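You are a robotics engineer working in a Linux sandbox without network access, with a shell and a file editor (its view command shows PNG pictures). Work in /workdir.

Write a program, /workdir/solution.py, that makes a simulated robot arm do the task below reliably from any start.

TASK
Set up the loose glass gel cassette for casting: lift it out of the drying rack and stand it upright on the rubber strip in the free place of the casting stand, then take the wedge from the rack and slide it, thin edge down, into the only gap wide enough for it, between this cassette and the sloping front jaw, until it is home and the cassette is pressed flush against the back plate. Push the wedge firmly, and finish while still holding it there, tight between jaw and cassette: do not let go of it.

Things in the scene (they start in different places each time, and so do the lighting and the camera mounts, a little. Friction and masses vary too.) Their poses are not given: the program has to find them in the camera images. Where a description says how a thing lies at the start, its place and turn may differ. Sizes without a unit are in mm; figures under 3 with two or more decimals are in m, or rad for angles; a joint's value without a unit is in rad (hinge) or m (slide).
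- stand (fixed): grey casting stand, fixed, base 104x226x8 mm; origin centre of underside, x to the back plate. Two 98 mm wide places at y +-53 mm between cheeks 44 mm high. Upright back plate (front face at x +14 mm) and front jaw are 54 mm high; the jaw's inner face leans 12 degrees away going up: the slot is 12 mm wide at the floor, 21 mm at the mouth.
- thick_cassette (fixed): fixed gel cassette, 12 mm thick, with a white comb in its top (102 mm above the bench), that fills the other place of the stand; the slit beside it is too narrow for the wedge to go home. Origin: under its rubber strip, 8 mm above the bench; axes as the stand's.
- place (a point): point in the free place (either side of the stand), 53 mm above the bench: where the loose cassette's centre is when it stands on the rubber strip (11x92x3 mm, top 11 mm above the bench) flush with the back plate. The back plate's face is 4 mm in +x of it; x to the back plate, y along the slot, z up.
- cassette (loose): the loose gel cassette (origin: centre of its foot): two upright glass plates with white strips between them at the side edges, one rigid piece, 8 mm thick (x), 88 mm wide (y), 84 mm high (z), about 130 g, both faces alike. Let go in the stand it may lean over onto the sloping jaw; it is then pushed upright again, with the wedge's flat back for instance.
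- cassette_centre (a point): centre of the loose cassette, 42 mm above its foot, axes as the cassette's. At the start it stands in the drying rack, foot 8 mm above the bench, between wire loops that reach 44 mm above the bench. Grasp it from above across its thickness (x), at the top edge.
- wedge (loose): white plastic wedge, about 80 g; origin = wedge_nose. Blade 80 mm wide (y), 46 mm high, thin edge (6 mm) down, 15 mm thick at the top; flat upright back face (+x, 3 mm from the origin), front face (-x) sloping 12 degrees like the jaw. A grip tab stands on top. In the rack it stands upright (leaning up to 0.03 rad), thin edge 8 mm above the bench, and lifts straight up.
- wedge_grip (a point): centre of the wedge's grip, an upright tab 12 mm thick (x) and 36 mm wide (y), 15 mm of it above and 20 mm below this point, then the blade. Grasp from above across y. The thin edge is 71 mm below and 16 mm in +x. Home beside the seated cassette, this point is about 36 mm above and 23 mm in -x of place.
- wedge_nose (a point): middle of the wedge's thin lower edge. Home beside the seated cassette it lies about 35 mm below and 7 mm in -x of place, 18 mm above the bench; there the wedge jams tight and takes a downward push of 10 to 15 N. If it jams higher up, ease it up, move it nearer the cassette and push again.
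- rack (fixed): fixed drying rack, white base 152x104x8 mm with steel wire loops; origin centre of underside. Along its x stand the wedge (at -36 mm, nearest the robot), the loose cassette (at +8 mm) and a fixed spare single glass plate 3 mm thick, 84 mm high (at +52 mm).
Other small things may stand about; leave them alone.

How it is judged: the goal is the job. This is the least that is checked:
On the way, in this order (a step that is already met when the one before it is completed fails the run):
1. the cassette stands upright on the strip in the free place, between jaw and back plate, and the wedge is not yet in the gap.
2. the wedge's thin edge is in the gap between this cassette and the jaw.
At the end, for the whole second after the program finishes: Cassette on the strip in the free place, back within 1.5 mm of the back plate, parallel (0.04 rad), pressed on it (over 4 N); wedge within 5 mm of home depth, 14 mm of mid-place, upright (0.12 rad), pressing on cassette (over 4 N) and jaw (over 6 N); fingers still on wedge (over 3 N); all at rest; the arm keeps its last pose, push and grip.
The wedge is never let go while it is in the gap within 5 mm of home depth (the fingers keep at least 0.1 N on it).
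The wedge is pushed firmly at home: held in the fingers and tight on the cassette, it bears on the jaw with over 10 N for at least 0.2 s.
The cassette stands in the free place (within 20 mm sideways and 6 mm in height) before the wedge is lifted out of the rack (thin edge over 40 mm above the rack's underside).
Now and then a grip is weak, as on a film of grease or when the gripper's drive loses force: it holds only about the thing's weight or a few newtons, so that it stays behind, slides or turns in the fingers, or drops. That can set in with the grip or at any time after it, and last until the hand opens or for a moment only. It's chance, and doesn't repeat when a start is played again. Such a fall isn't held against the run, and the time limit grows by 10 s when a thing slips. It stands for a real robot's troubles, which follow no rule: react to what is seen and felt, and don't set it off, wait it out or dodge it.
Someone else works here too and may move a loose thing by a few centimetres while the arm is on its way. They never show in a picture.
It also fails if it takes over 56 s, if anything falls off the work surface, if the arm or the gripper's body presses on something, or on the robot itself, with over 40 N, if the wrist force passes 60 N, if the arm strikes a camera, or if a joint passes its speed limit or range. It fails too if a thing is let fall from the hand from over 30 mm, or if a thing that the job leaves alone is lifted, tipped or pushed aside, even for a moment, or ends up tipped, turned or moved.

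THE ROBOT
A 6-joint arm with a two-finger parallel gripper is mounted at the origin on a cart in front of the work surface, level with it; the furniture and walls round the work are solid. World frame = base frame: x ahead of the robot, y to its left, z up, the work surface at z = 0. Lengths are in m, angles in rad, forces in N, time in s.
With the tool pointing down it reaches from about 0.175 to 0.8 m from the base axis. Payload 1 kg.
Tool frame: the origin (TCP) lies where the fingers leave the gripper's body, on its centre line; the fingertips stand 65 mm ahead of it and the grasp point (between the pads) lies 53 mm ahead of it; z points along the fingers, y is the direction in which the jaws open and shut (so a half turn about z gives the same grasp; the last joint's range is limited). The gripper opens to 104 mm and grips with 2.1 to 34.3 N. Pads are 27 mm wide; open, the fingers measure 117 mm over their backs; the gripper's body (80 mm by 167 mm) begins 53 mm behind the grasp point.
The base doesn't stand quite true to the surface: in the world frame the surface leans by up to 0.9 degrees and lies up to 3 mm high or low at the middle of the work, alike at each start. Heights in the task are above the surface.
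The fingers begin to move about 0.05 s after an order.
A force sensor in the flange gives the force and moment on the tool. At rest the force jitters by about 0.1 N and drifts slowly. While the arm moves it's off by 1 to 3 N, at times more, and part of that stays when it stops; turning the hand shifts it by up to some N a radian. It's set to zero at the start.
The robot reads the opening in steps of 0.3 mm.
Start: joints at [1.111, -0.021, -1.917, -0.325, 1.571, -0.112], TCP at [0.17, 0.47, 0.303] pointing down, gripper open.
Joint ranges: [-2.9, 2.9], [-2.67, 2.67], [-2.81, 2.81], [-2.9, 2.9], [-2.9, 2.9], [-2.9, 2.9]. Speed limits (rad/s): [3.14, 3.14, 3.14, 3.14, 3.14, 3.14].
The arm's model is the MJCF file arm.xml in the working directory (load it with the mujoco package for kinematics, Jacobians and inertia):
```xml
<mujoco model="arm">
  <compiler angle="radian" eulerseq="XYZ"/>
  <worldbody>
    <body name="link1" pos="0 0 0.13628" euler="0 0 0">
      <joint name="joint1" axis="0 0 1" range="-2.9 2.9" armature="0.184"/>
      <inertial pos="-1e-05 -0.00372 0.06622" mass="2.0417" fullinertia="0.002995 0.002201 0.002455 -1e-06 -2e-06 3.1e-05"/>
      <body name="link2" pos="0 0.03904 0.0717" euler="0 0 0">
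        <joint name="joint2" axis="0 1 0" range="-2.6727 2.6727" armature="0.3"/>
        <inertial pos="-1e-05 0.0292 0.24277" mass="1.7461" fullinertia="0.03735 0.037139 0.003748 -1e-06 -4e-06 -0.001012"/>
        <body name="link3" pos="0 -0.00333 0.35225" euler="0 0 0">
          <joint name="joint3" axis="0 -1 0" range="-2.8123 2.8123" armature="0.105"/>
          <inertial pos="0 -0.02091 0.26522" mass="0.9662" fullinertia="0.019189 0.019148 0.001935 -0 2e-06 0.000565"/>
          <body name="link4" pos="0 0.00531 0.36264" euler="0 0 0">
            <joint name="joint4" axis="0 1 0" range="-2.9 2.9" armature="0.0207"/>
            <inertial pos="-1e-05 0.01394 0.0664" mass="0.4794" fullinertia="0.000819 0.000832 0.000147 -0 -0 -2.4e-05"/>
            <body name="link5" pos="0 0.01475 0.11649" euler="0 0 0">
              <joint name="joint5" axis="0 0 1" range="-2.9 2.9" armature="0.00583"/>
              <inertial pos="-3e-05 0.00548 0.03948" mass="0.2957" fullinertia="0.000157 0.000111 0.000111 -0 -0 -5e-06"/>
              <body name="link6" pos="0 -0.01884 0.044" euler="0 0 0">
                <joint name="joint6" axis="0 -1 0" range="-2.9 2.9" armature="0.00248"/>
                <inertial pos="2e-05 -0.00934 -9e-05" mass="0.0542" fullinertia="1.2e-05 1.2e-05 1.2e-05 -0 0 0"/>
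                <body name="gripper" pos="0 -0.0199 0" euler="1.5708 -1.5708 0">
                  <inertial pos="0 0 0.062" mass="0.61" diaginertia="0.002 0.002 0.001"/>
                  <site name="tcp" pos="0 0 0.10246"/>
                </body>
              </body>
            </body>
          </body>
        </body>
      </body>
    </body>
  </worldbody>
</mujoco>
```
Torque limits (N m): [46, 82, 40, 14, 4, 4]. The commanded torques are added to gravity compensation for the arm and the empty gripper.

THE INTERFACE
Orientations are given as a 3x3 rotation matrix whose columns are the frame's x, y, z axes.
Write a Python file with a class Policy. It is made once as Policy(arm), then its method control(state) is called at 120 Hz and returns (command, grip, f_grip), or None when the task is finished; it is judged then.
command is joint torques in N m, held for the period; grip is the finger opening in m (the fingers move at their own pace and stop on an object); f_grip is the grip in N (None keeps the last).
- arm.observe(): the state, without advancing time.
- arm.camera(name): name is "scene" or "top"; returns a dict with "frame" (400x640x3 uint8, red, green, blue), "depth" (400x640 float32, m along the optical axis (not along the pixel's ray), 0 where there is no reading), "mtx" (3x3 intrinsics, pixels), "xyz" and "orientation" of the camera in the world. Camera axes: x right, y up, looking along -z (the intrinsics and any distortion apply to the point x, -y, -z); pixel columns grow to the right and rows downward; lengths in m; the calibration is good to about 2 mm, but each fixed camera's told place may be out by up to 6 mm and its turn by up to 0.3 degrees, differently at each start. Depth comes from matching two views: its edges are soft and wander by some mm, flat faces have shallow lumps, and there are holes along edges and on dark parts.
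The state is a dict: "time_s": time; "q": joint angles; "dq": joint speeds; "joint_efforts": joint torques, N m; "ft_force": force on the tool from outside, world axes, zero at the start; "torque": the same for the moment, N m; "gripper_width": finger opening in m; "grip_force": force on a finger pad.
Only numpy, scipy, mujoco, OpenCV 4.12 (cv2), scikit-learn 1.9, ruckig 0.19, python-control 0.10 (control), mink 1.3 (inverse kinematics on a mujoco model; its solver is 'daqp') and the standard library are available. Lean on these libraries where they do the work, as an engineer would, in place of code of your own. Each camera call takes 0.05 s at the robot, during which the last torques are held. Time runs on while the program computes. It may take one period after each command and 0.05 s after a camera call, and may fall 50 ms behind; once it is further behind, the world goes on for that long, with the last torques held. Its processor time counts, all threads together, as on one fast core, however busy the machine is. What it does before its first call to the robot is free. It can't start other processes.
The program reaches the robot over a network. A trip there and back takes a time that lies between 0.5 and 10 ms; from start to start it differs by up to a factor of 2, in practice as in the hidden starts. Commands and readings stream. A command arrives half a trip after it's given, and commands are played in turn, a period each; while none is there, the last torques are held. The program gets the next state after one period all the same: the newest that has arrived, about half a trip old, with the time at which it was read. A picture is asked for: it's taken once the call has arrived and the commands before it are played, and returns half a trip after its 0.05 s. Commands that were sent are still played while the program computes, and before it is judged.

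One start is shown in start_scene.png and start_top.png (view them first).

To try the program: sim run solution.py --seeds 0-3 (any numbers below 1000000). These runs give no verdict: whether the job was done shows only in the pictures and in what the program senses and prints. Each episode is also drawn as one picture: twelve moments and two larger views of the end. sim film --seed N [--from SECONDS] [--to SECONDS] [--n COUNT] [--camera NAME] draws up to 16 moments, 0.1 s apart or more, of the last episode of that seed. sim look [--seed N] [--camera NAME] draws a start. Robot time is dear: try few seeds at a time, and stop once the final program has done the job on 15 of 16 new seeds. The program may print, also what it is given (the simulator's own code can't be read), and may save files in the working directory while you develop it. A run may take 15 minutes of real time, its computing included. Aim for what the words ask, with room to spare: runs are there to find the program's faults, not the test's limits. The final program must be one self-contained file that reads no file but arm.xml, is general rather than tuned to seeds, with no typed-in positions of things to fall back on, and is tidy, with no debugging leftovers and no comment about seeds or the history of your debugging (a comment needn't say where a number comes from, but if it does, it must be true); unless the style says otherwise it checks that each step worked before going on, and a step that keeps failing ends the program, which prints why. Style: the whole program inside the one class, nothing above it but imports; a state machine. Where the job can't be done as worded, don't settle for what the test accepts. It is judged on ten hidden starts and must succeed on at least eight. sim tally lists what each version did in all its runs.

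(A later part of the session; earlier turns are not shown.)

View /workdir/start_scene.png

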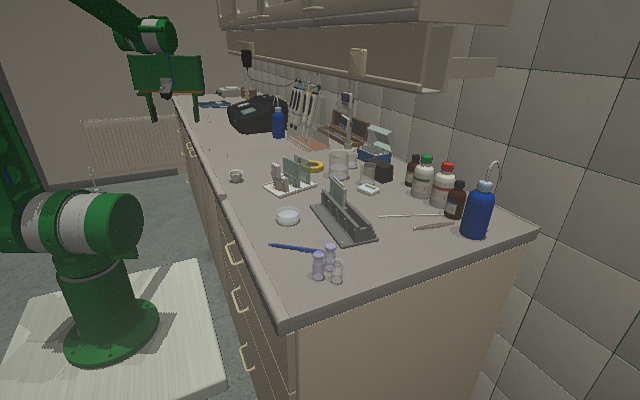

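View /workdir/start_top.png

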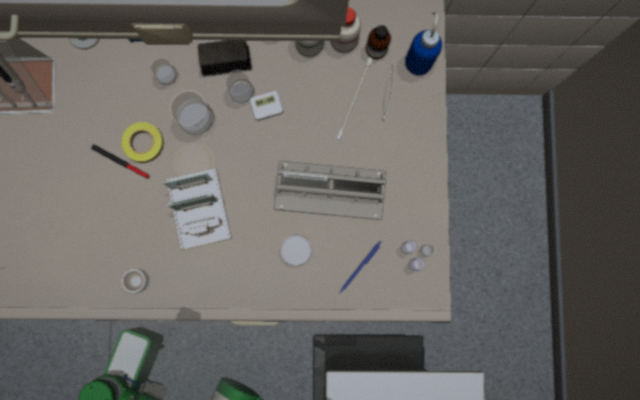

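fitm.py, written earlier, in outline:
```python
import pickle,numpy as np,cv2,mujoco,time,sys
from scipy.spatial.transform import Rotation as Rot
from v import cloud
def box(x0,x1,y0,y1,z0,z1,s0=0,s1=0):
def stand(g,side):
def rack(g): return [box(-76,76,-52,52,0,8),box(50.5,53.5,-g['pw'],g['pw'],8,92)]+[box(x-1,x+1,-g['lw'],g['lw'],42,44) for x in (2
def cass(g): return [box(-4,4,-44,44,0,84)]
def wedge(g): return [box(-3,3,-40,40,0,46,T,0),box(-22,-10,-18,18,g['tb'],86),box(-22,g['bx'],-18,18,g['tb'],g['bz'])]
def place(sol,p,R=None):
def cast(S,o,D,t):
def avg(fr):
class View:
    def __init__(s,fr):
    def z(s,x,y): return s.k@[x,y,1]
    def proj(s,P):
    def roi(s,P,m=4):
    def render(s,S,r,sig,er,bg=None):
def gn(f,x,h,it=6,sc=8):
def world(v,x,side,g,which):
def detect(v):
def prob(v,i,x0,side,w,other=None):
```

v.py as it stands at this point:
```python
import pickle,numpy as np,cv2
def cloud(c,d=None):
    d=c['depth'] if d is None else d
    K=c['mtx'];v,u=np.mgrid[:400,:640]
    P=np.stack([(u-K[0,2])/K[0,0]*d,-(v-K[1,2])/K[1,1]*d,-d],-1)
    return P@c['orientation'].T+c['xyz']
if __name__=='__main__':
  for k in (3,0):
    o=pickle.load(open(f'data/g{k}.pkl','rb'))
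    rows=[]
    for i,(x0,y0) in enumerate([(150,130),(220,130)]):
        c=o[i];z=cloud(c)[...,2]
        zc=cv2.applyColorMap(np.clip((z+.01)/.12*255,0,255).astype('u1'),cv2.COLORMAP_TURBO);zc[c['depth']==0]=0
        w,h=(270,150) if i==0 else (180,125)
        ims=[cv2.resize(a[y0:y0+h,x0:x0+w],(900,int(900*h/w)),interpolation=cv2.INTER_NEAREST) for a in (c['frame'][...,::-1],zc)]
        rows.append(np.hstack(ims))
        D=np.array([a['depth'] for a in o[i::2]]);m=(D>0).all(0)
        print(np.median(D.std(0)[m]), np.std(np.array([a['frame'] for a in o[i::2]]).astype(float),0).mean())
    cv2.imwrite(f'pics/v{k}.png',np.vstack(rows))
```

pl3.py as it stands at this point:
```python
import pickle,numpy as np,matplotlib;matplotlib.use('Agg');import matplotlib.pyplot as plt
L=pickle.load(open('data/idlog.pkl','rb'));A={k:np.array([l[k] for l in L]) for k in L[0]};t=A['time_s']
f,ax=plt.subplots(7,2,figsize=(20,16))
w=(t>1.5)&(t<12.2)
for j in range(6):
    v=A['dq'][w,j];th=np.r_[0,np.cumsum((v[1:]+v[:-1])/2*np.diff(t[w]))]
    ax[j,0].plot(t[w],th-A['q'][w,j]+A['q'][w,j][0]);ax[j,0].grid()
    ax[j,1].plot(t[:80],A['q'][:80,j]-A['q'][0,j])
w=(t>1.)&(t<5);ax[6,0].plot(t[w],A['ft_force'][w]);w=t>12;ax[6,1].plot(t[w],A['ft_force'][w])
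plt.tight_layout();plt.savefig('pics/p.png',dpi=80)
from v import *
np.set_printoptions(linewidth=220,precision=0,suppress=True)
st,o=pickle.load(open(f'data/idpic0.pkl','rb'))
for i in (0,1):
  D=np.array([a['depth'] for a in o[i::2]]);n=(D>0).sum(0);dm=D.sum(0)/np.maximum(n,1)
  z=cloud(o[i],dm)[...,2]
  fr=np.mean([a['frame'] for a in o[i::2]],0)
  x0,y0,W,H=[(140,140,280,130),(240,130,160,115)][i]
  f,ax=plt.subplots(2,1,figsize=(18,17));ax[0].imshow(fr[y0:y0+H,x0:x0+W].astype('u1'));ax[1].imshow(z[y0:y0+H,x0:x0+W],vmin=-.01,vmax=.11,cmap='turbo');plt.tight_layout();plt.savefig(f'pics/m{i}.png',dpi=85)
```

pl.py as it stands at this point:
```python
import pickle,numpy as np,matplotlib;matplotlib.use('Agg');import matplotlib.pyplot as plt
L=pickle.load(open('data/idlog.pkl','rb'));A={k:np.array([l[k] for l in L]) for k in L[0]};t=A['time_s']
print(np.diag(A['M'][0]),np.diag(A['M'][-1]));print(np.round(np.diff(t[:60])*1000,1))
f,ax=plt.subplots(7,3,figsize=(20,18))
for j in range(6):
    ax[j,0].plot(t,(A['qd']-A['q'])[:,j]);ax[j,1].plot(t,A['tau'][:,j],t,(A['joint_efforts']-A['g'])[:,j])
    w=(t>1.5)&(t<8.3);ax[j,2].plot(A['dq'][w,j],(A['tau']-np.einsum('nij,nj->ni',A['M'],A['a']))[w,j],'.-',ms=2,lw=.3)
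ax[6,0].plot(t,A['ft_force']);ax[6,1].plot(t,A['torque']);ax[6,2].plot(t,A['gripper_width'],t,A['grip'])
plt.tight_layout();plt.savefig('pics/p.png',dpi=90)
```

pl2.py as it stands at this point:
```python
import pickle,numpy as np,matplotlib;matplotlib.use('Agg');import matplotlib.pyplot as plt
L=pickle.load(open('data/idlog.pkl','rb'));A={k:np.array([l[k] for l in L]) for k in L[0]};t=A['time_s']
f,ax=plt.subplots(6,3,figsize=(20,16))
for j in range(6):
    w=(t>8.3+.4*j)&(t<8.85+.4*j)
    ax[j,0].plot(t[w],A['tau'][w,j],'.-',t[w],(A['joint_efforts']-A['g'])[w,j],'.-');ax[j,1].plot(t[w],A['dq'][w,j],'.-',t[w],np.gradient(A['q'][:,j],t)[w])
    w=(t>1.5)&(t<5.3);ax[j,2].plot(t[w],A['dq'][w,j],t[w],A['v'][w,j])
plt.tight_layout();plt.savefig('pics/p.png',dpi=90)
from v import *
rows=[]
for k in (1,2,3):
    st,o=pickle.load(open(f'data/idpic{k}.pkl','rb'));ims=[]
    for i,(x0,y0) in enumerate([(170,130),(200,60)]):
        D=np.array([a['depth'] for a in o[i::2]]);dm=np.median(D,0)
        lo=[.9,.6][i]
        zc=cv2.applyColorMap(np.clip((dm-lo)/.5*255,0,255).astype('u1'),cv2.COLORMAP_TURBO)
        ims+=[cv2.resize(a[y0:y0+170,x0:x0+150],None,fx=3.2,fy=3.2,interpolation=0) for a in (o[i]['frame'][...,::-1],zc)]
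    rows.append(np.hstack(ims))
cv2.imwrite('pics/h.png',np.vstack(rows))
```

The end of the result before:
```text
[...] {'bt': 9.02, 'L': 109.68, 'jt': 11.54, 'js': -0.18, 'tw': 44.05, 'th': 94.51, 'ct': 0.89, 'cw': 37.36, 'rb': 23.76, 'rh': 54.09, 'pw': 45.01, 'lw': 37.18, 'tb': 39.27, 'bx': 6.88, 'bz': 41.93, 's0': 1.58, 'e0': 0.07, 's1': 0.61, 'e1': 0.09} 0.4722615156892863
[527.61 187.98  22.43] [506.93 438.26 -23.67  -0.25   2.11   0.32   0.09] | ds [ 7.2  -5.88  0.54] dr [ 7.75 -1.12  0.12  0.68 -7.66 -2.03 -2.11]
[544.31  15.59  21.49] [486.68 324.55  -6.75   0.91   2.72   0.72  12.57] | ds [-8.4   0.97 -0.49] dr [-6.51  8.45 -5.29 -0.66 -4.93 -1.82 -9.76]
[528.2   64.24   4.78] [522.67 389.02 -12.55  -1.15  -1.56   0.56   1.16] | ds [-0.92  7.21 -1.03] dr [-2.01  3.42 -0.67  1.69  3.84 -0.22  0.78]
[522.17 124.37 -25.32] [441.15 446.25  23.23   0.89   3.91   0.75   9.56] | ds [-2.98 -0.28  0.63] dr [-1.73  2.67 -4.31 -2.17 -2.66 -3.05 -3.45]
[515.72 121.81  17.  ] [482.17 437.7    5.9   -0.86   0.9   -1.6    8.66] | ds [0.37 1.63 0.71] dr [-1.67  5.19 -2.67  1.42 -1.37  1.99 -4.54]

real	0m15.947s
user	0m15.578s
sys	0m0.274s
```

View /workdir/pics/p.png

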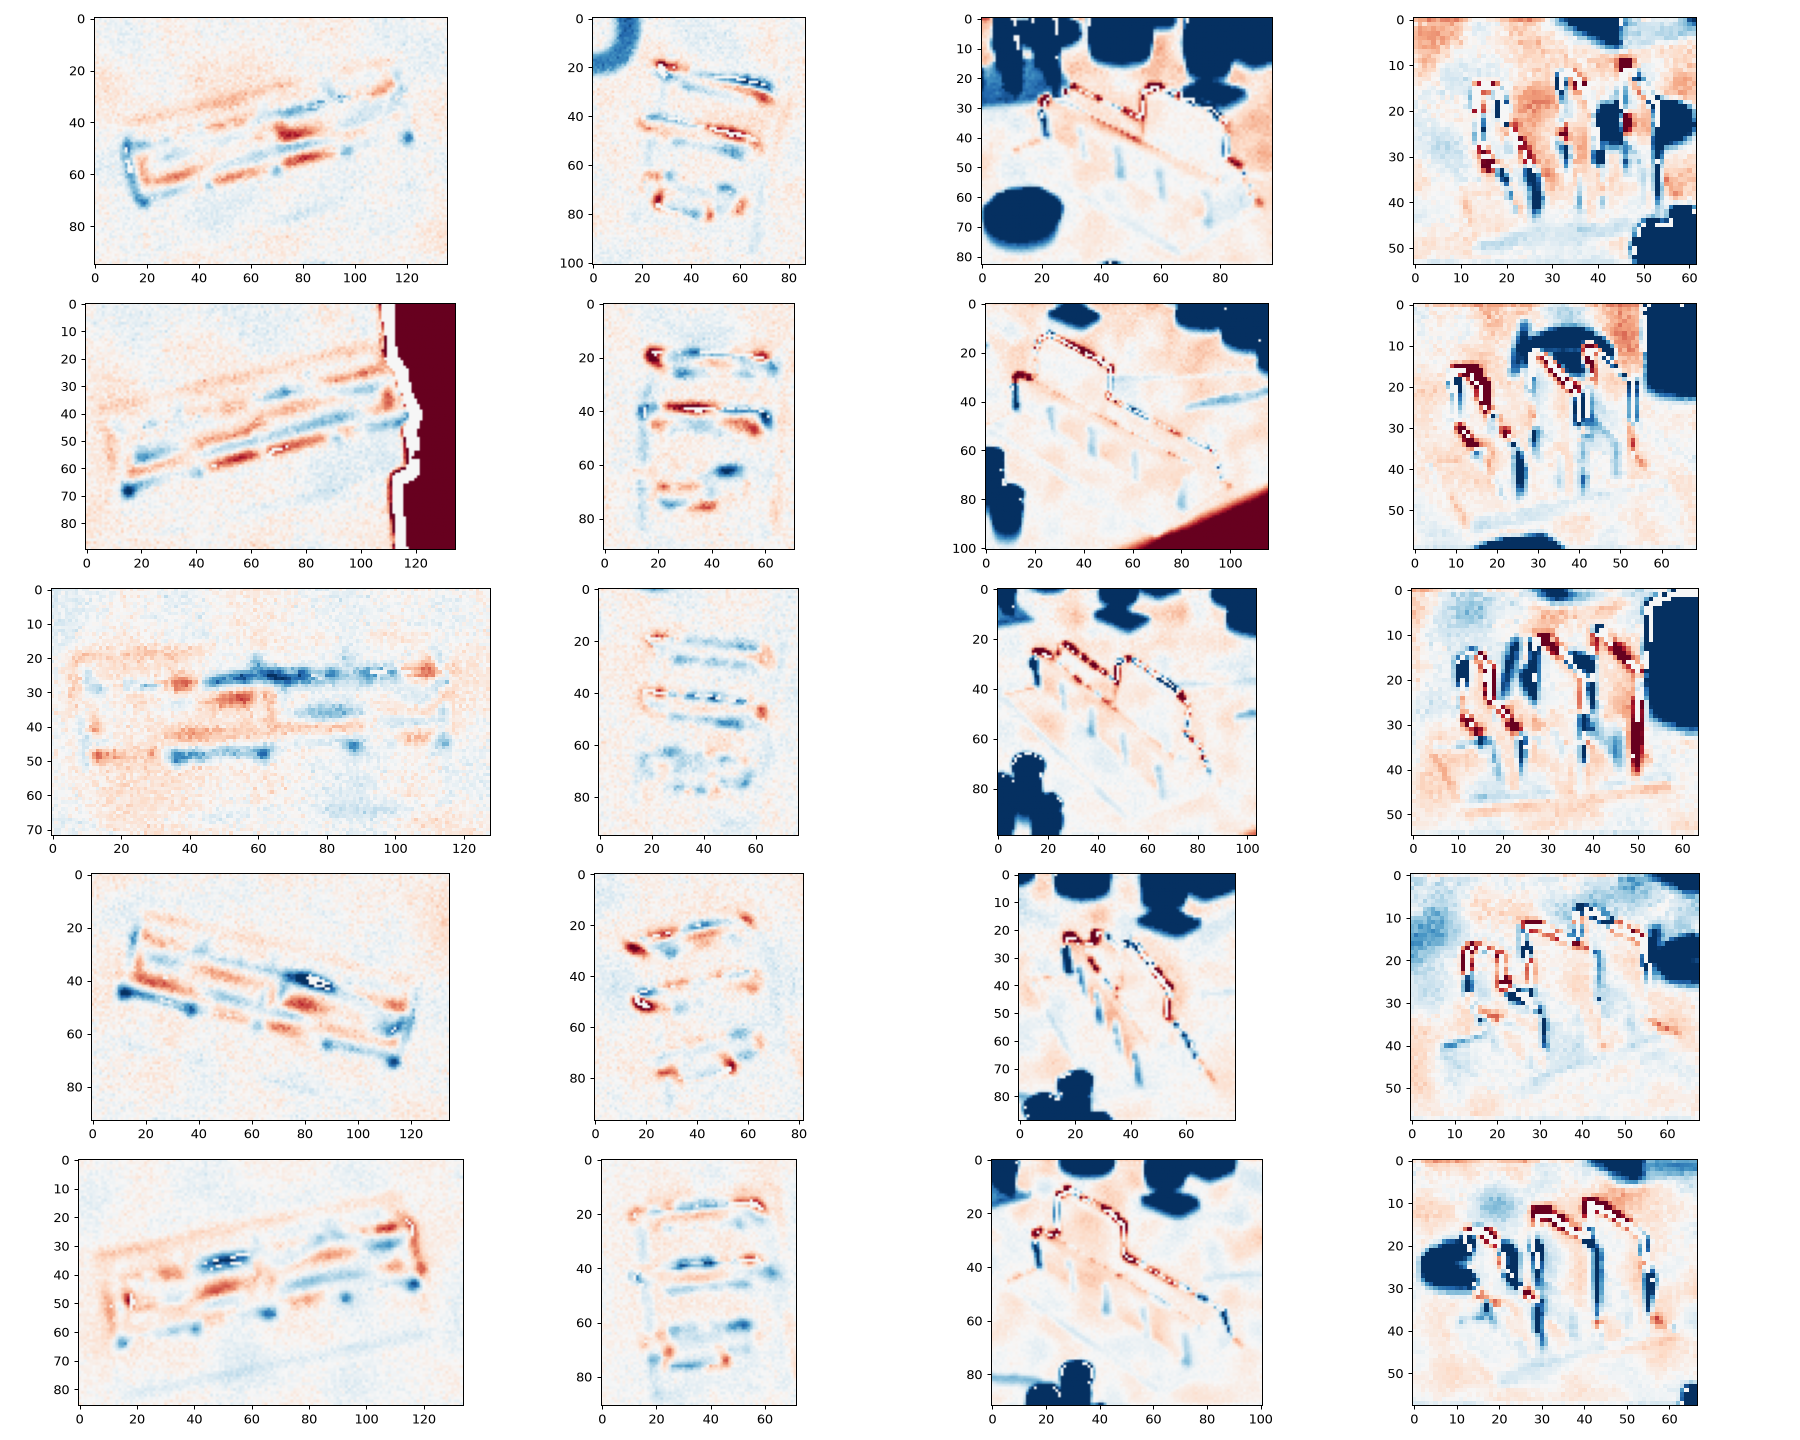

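```bash
cd /workdir; sim look --seed 3 --camera top; sim look --seed 3 --camera scene; python -c "
import cv2,glob
for f in glob.glob('pics/*look*')+glob.glob('pics/film_4*'): print(f,cv2.imread(f).shape)
import numpy as np
ims=[]
for k in range(4):
    a=cv2.imread(f'pics/film_4_{k}.png')[675:]
    ims.append(np.hstack([cv2.resize(a[140:300,120:470],None,fx=3,fy=3,interpolation=cv2.INTER_CUBIC),cv2.resize(a[160:320,790:1040],None,fx=3,fy=3,interpolation=cv2.INTER_CUBIC)]))
cv2.imwrite('pics/z.png',np.vstack(ims))
"
```

View /workdir/pics/z.png

```text
picture: /workdir/pics/look_1.png
picture: /workdir/pics/look_2.png
pics/look_1.png (400, 640, 3)
pics/look_2.png (400, 640, 3)
pics/film_4_1.png (1125, 1200, 3)
pics/film_4_2.png (1125, 1200, 3)
pics/film_4_3.png (1125, 1200, 3)
pics/film_4_0.png (1125, 1200, 3)
```

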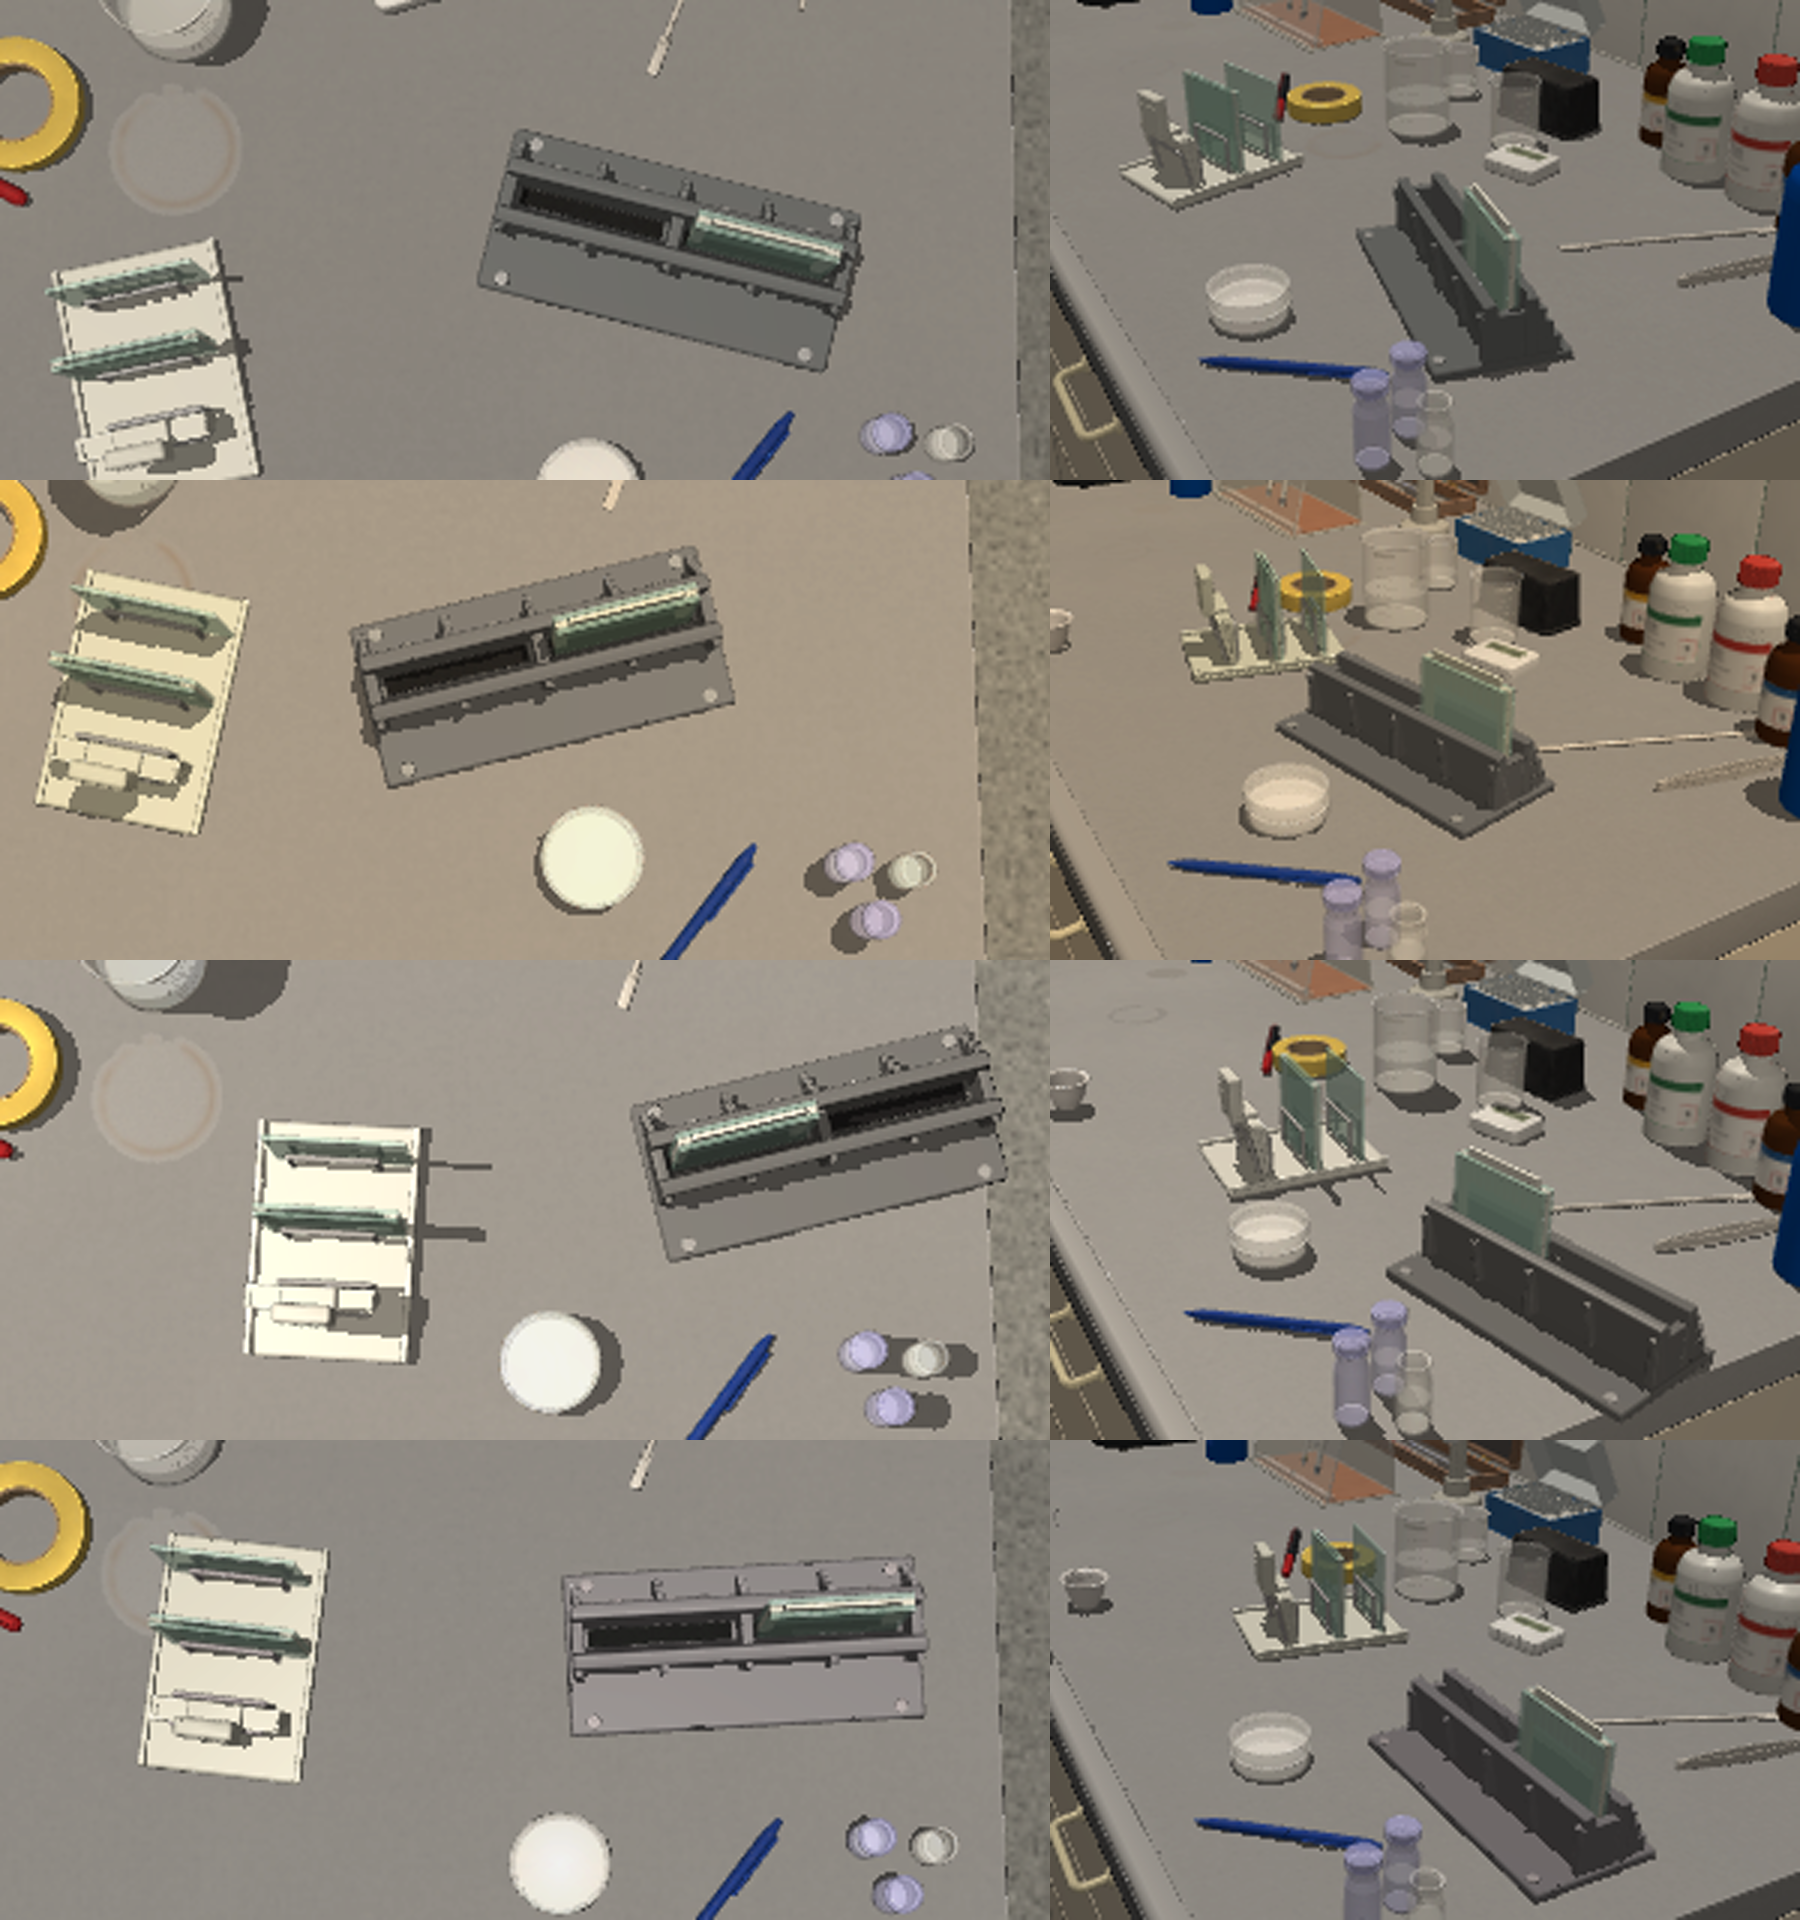

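```bash
cd /workdir; cat > col.py <<'E'
from fitm import *
from scipy.ndimage import map_coordinates
from scipy.optimize import minimize
import matplotlib;matplotlib.use('Agg');import matplotlib.pyplot as plt
G.update(bt=9,jt=11,js=-.18,ct=1,rb=22,rh=52,lw=30,s0=1.55,e0=0,s1=.65,e1=0)
def samp(v,P,img=None): u=v.proj(P);return map_coordinates(v.rgb.mean(2) if img is None else img,[u[:,1],u[:,0]],order=1)
def W(v,x,P): return P@Rot.from_euler('z',x[2]/100).as_matrix().T+np.r_[x[:2],v.z(*x[:2])]
def rect(a,b,z,d=2):
    t=np.linspace(-.9,.9,25);o=np.ones(25)
    f=lambda e:np.vstack([np.c_[s*(a+e)*o,t*b,z*o] for s in(-1,1)]+[np.c_[t*a,s*(b+e)*o,z*o] for s in(-1,1)])
    return f(-d),f(d)
def screws(a,b):
    c=np.array([[i*a,j*b,8] for i in(-1,1) for j in(-1,1)]);an=np.arange(8)*np.pi/4;r=np.c_[np.cos(an),np.sin(an),0*an]
    return (c[:,None]+2*r).reshape(-1,3),(c[:,None]+6*r).reshape(-1,3)
sets=[pickle.load(open(f'data/g{k}.pkl','rb')) for k in range(4)]+[pickle.load(open('data/idpic0.pkl','rb'))[1]]
f,ax=plt.subplots(4,5,figsize=(22,16));out=[]
for k,o in enumerate(sets):
    v=View(o[0::2]);g=v.rgb.mean(2);xs,side,xr=detect(v)
    xs,_=gn(prob(v,0,xs,side,'s')[0],xs,1.5,6,25);xr,_=gn(prob(v,0,xr,side,'r')[0],xr,1.5,6,25)
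    def cs(x): a,b=screws(x[3],x[4]);return -np.mean(samp(v,W(v,x,a),g)-samp(v,W(v,x,b),g))
    def cr(x): a,b=rect(x[3],x[4],8);return -np.mean(samp(v,W(v,x,a),g)-samp(v,W(v,x,b),g))
    a=minimize(cs,np.r_[xs,43,100],method='Powell');b=minimize(cr,np.r_[xr[:3],76,52],method='Powell')
    print('s',a.x,a.x[:3]-xs,a.fun,'\nr',b.x,b.x[:3]-xr[:3],b.fun,xr[3:]);out.append((a.x[:3],side,b.x[:3]))
    for r,(x,z,e) in enumerate([(a.x,8,(60,120)),(a.x,54,(60,120)),(b.x,8,(85,65)),(b.x,92,(85,65))]):
        X,Y=np.mgrid[-e[0]:e[0]:.5,-e[1]:e[1]:.5];P=W(v,x,np.c_[X.ravel(),Y.ravel(),0*X.ravel()+z])
        ax[r,k].imshow(np.stack([samp(v,P,v.rgb[...,c]) for c in range(3)],-1).reshape(*X.shape,3).astype('u1').transpose(1,0,2),origin='lower',extent=[-e[0],e[0],-e[1],e[1]])
pickle.dump(out,open('data/poses.pkl','wb'))
plt.tight_layout();plt.savefig('pics/p.png',dpi=85)
m=mujoco.MjModel.from_xml_path('arm.xml');d=mujoco.MjData(m)
f,ax=plt.subplots(2,3,figsize=(15,16))
for k in(1,2,3):
    st,o=pickle.load(open(f'data/idpic{k}.pkl','rb'));v=View(o[0::2]);d.qpos[:]=st['q'];mujoco.mj_forward(m,d);p=d.site_xpos[0]*1000;R=d.site_xmat[0].reshape(3,3)
    L=(v.P-p)@R;w=(abs(L[...,0])<12)&(abs(L[...,1])>50)&(abs(L[...,1])<70)&(L[...,2]<-40)&(L[...,2]>-100);z=np.median(L[w][:,2]);print(z,v.z(*p[:2]))
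    X,Y=np.mgrid[-60:60:.5,-100:100:.5];P=np.c_[X.ravel(),Y.ravel(),0*X.ravel()+z]@R.T+p
    ax[0,k-1].imshow(np.stack([samp(v,P,v.rgb[...,c]) for c in range(3)],-1).reshape(*X.shape,3).astype('u1').transpose(1,0,2),origin='lower',extent=[-60,60,-100,100]);ax[0,k-1].grid()
    v=View(o[1::2]);L=((v.P-p)@R).reshape(-1,3);L=L[(abs(L[:,0])<80)&(abs(L[:,1])<110)&(abs(L[:,2])<100)];i=0 if k==1 else 1
    ax[1,k-1].scatter(L[:,i],-L[:,2],c=L[:,1-i],s=12,cmap='turbo');ax[1,k-1].axis('equal');ax[1,k-1].grid()
plt.tight_layout();plt.savefig('pics/h.png',dpi=85)
E
OMP_NUM_THREADS=1 python col.py
```

View /workdir/pics/p.png

View /workdir/pics/h.png

```text
s [525.67 187.58  22.48  43.96  97.95] [-2.   -0.54  0.03] -23.995107795039544 
r [507.52 439.91 -22.14  74.28  51.96] [0.5  1.28 1.29] -25.43768970161963 [-0.48  1.54  0.65 -0.56]
s [542.01  14.11  20.91  44.53  97.9 ] [-2.32 -1.69 -0.51] -26.76237839612017 
r [487.41 329.48  -8.14  74.78  52.77] [ 0.9   6.85 -1.72] -46.01441709241531 [ 0.84  4.27  1.04 14.99]
s [525.25  64.35   4.58  44.75  98.36] [-3.    0.15 -0.18] -22.997480384113835 
r [522.39 391.09 -12.91  74.56  52.03] [-0.15  2.25 -0.78] -42.72996711949925 [-1.   -1.    0.76  1.47]
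s [519.38 126.22 -24.48  44.01  98.08] [-2.8   1.77  0.71] -34.164190641179026 
r [440.69 448.92  21.45  74.68  52.17] [-0.56  3.09 -1.38] -44.97244693209323 [ 1.04  3.45  1.18 10.12]
s [512.15 120.88  17.    44.21  98.67] [-3.56 -1.02  0.09] -32.35658737962966 
r [480.65 442.93   7.16  74.67  52.21] [-1.43  4.7   0.99] -23.265508800738615 [-0.68  0.42 -1.47  8.07]
-94.69289499417712 -12.649833225887747
-94.3474844428521 -12.316519542833674
-94.27164495930371 -11.869616514314709
```

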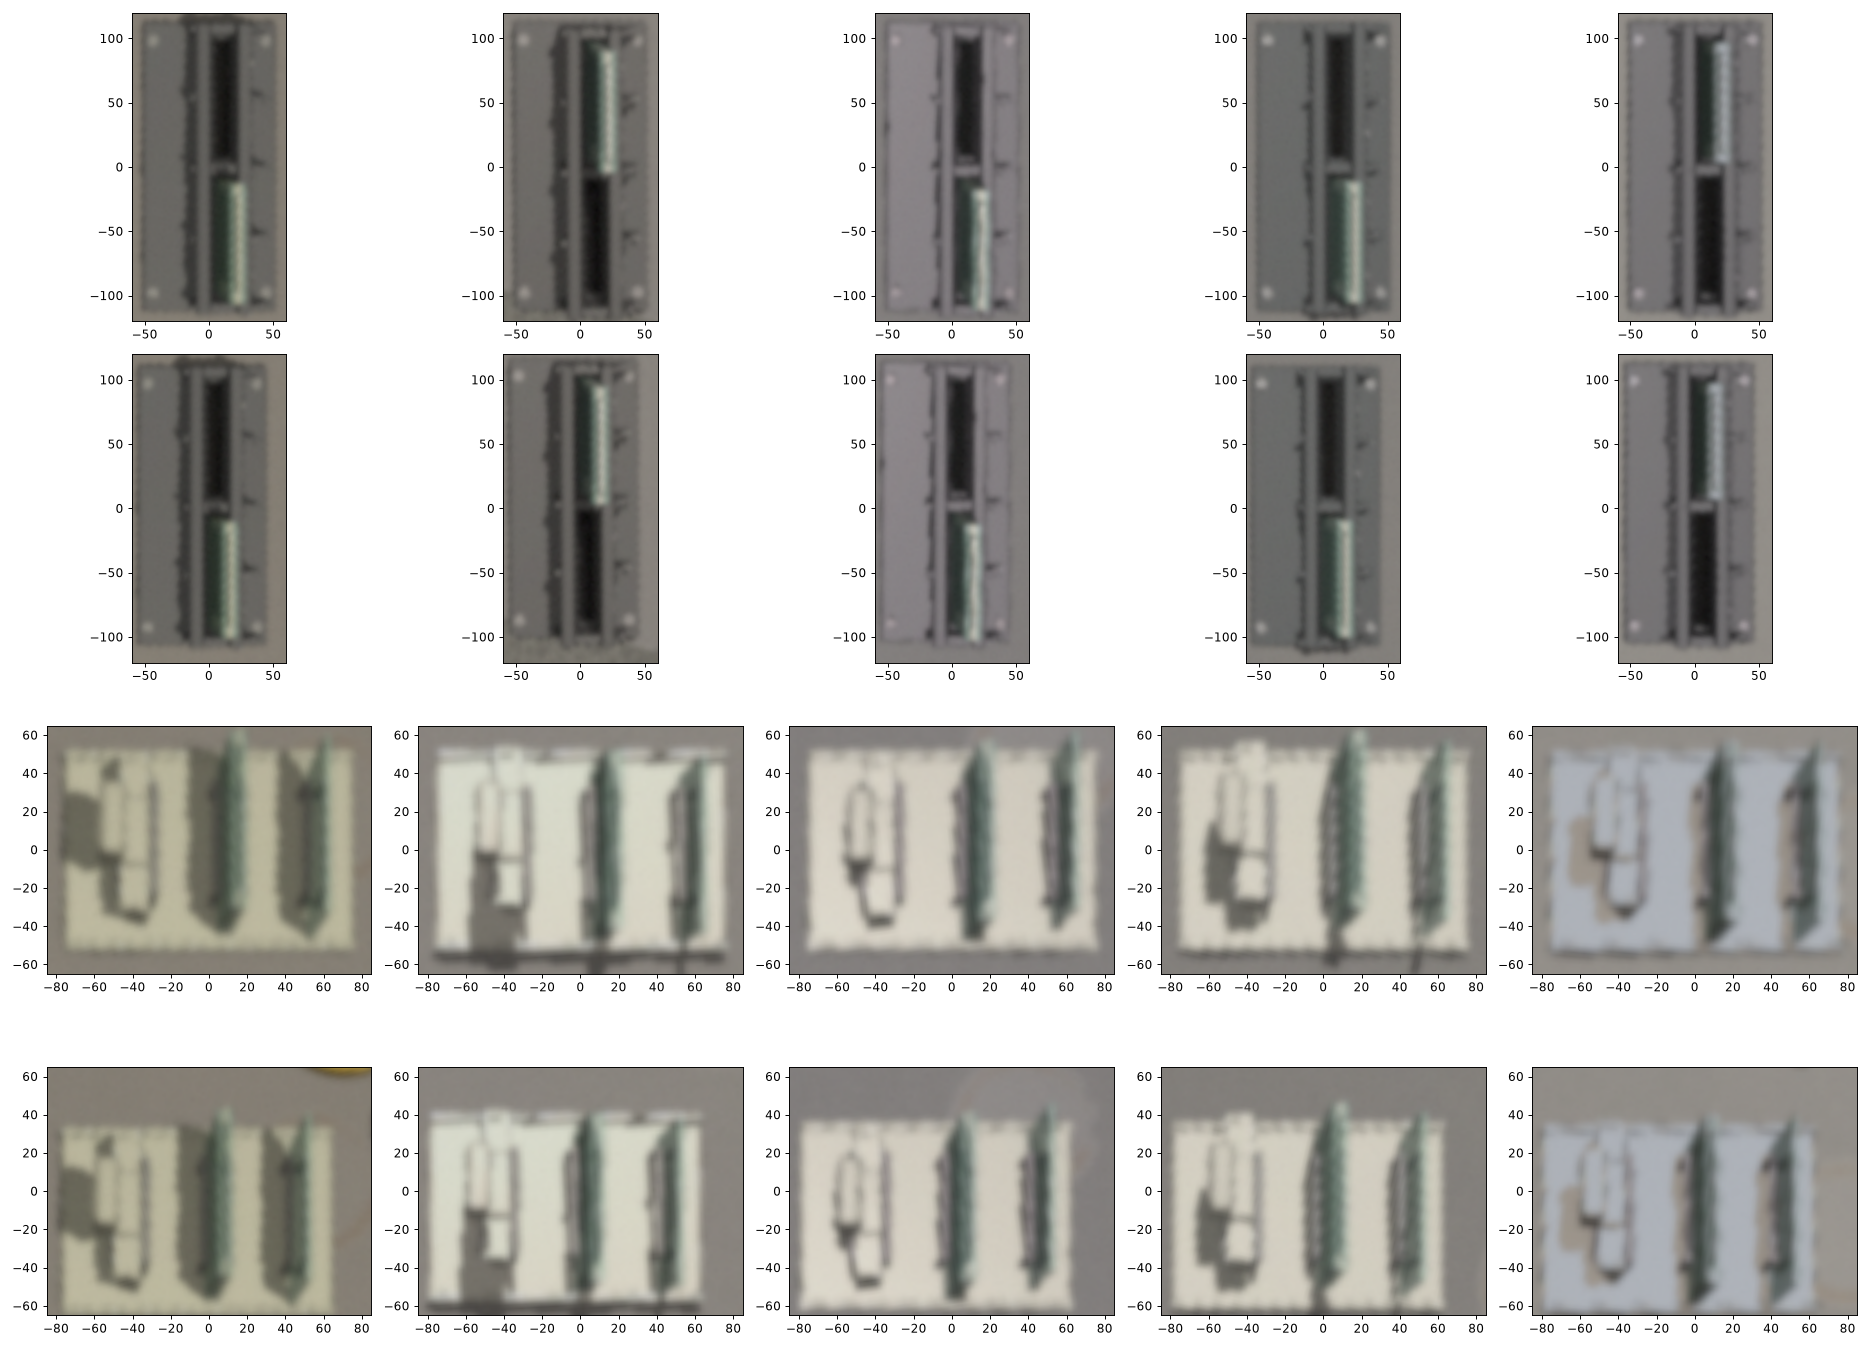

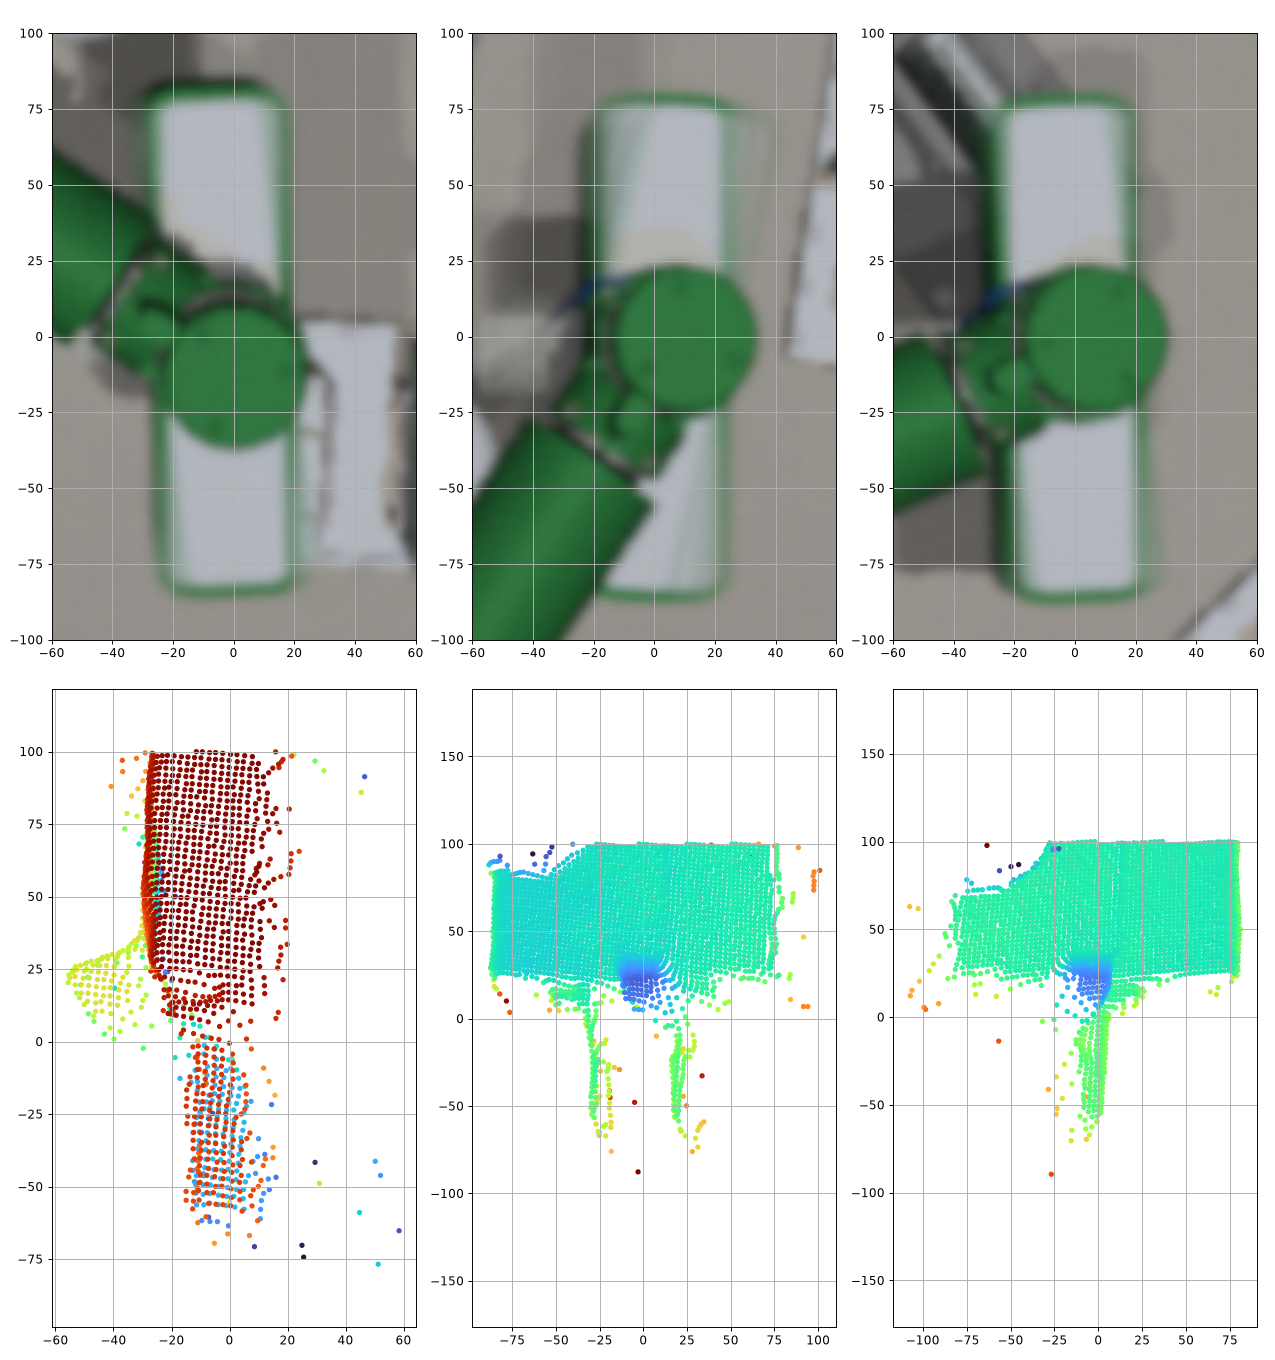

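```bash
cd /workdir; cat > prof.py <<'E'
exec(open('col.py').read().split("f,ax=plt")[0])
po=pickle.load(open('data/poses.pkl','rb'))
f,ax=plt.subplots(4,2,figsize=(20,16));ax=ax.ravel()
for o,(xs,side,xr) in zip(sets,po):
    v=View(o[0::2]);X,Y=np.mgrid[-60:60:.5,20:85:1.]
    for a,z in((0,8),(1,54)):
        ax[a].plot(X[:,0],samp(v,W(v,xs,np.c_[X.ravel(),-side*Y.ravel(),0*X.ravel()+z])).reshape(X.shape).mean(1))
    for a,vv in((2,v),(3,View(o[1::2]))):
        L=(vv.P.reshape(-1,3)-np.r_[xs[:2],vv.z(*xs[:2])])@Rot.from_euler('z',xs[2]/100).as_matrix();L=L[(abs(L[:,0])<65)&(abs(L[:,1]+side*53)<35)&(abs(L[:,2])<110)]
        ax[a].plot(L[:,0],L[:,2],'.',ms=2)
    X,Y=np.mgrid[-12:12:.5,-120:120:.5];ax[4].plot(-side*Y[0],samp(v,W(v,xs,np.c_[X.ravel()/3+6,Y.ravel(),0*X.ravel()+44])).reshape(X.shape).mean(0))
    X,Y=np.mgrid[-85:85:.5,-12:12:.5];ax[5].plot(X[:,0],samp(v,W(v,xr,np.c_[X.ravel(),Y.ravel(),0*X.ravel()+92])).reshape(X.shape).mean(1))
    L=(v.P.reshape(-1,3)-np.r_[xr[:2],v.z(*xr[:2])])@Rot.from_euler('z',xr[2]/100).as_matrix();L=L[(abs(L[:,0])<85)&(abs(L[:,1])<65)&(abs(L[:,2])<110)]
    w=abs(L[:,1])<12;ax[6].plot(L[w,0],L[w,2],'.',ms=2);w=abs(L[:,0]+18)<7;ax[7].plot(L[w,1],L[w,2],'.',ms=2)
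    print(v.o,v.z(500,300),xs)
for a in ax:a.grid();a.minorticks_on()
plt.tight_layout();plt.savefig('pics/p.png',dpi=90)
E
python prof.py
```

View /workdir/pics/p.png

```text
[ 352.05  210.74 1373.97] -5.710642892922886 [525.67 187.58  22.48]
[ 338.49  203.46 1402.98] -1.9170395420723767 [542.01  14.11  20.91]
[ 353.71  202.99 1397.81] -2.4132694394969967 [525.25  64.35   4.58]
[ 352.3   221.47 1378.36] 0.06766851672224217 [519.38 126.22 -24.48]
[ 354.22  208.92 1370.57] -13.13288135548359 [512.15 120.88  17.  ]
```

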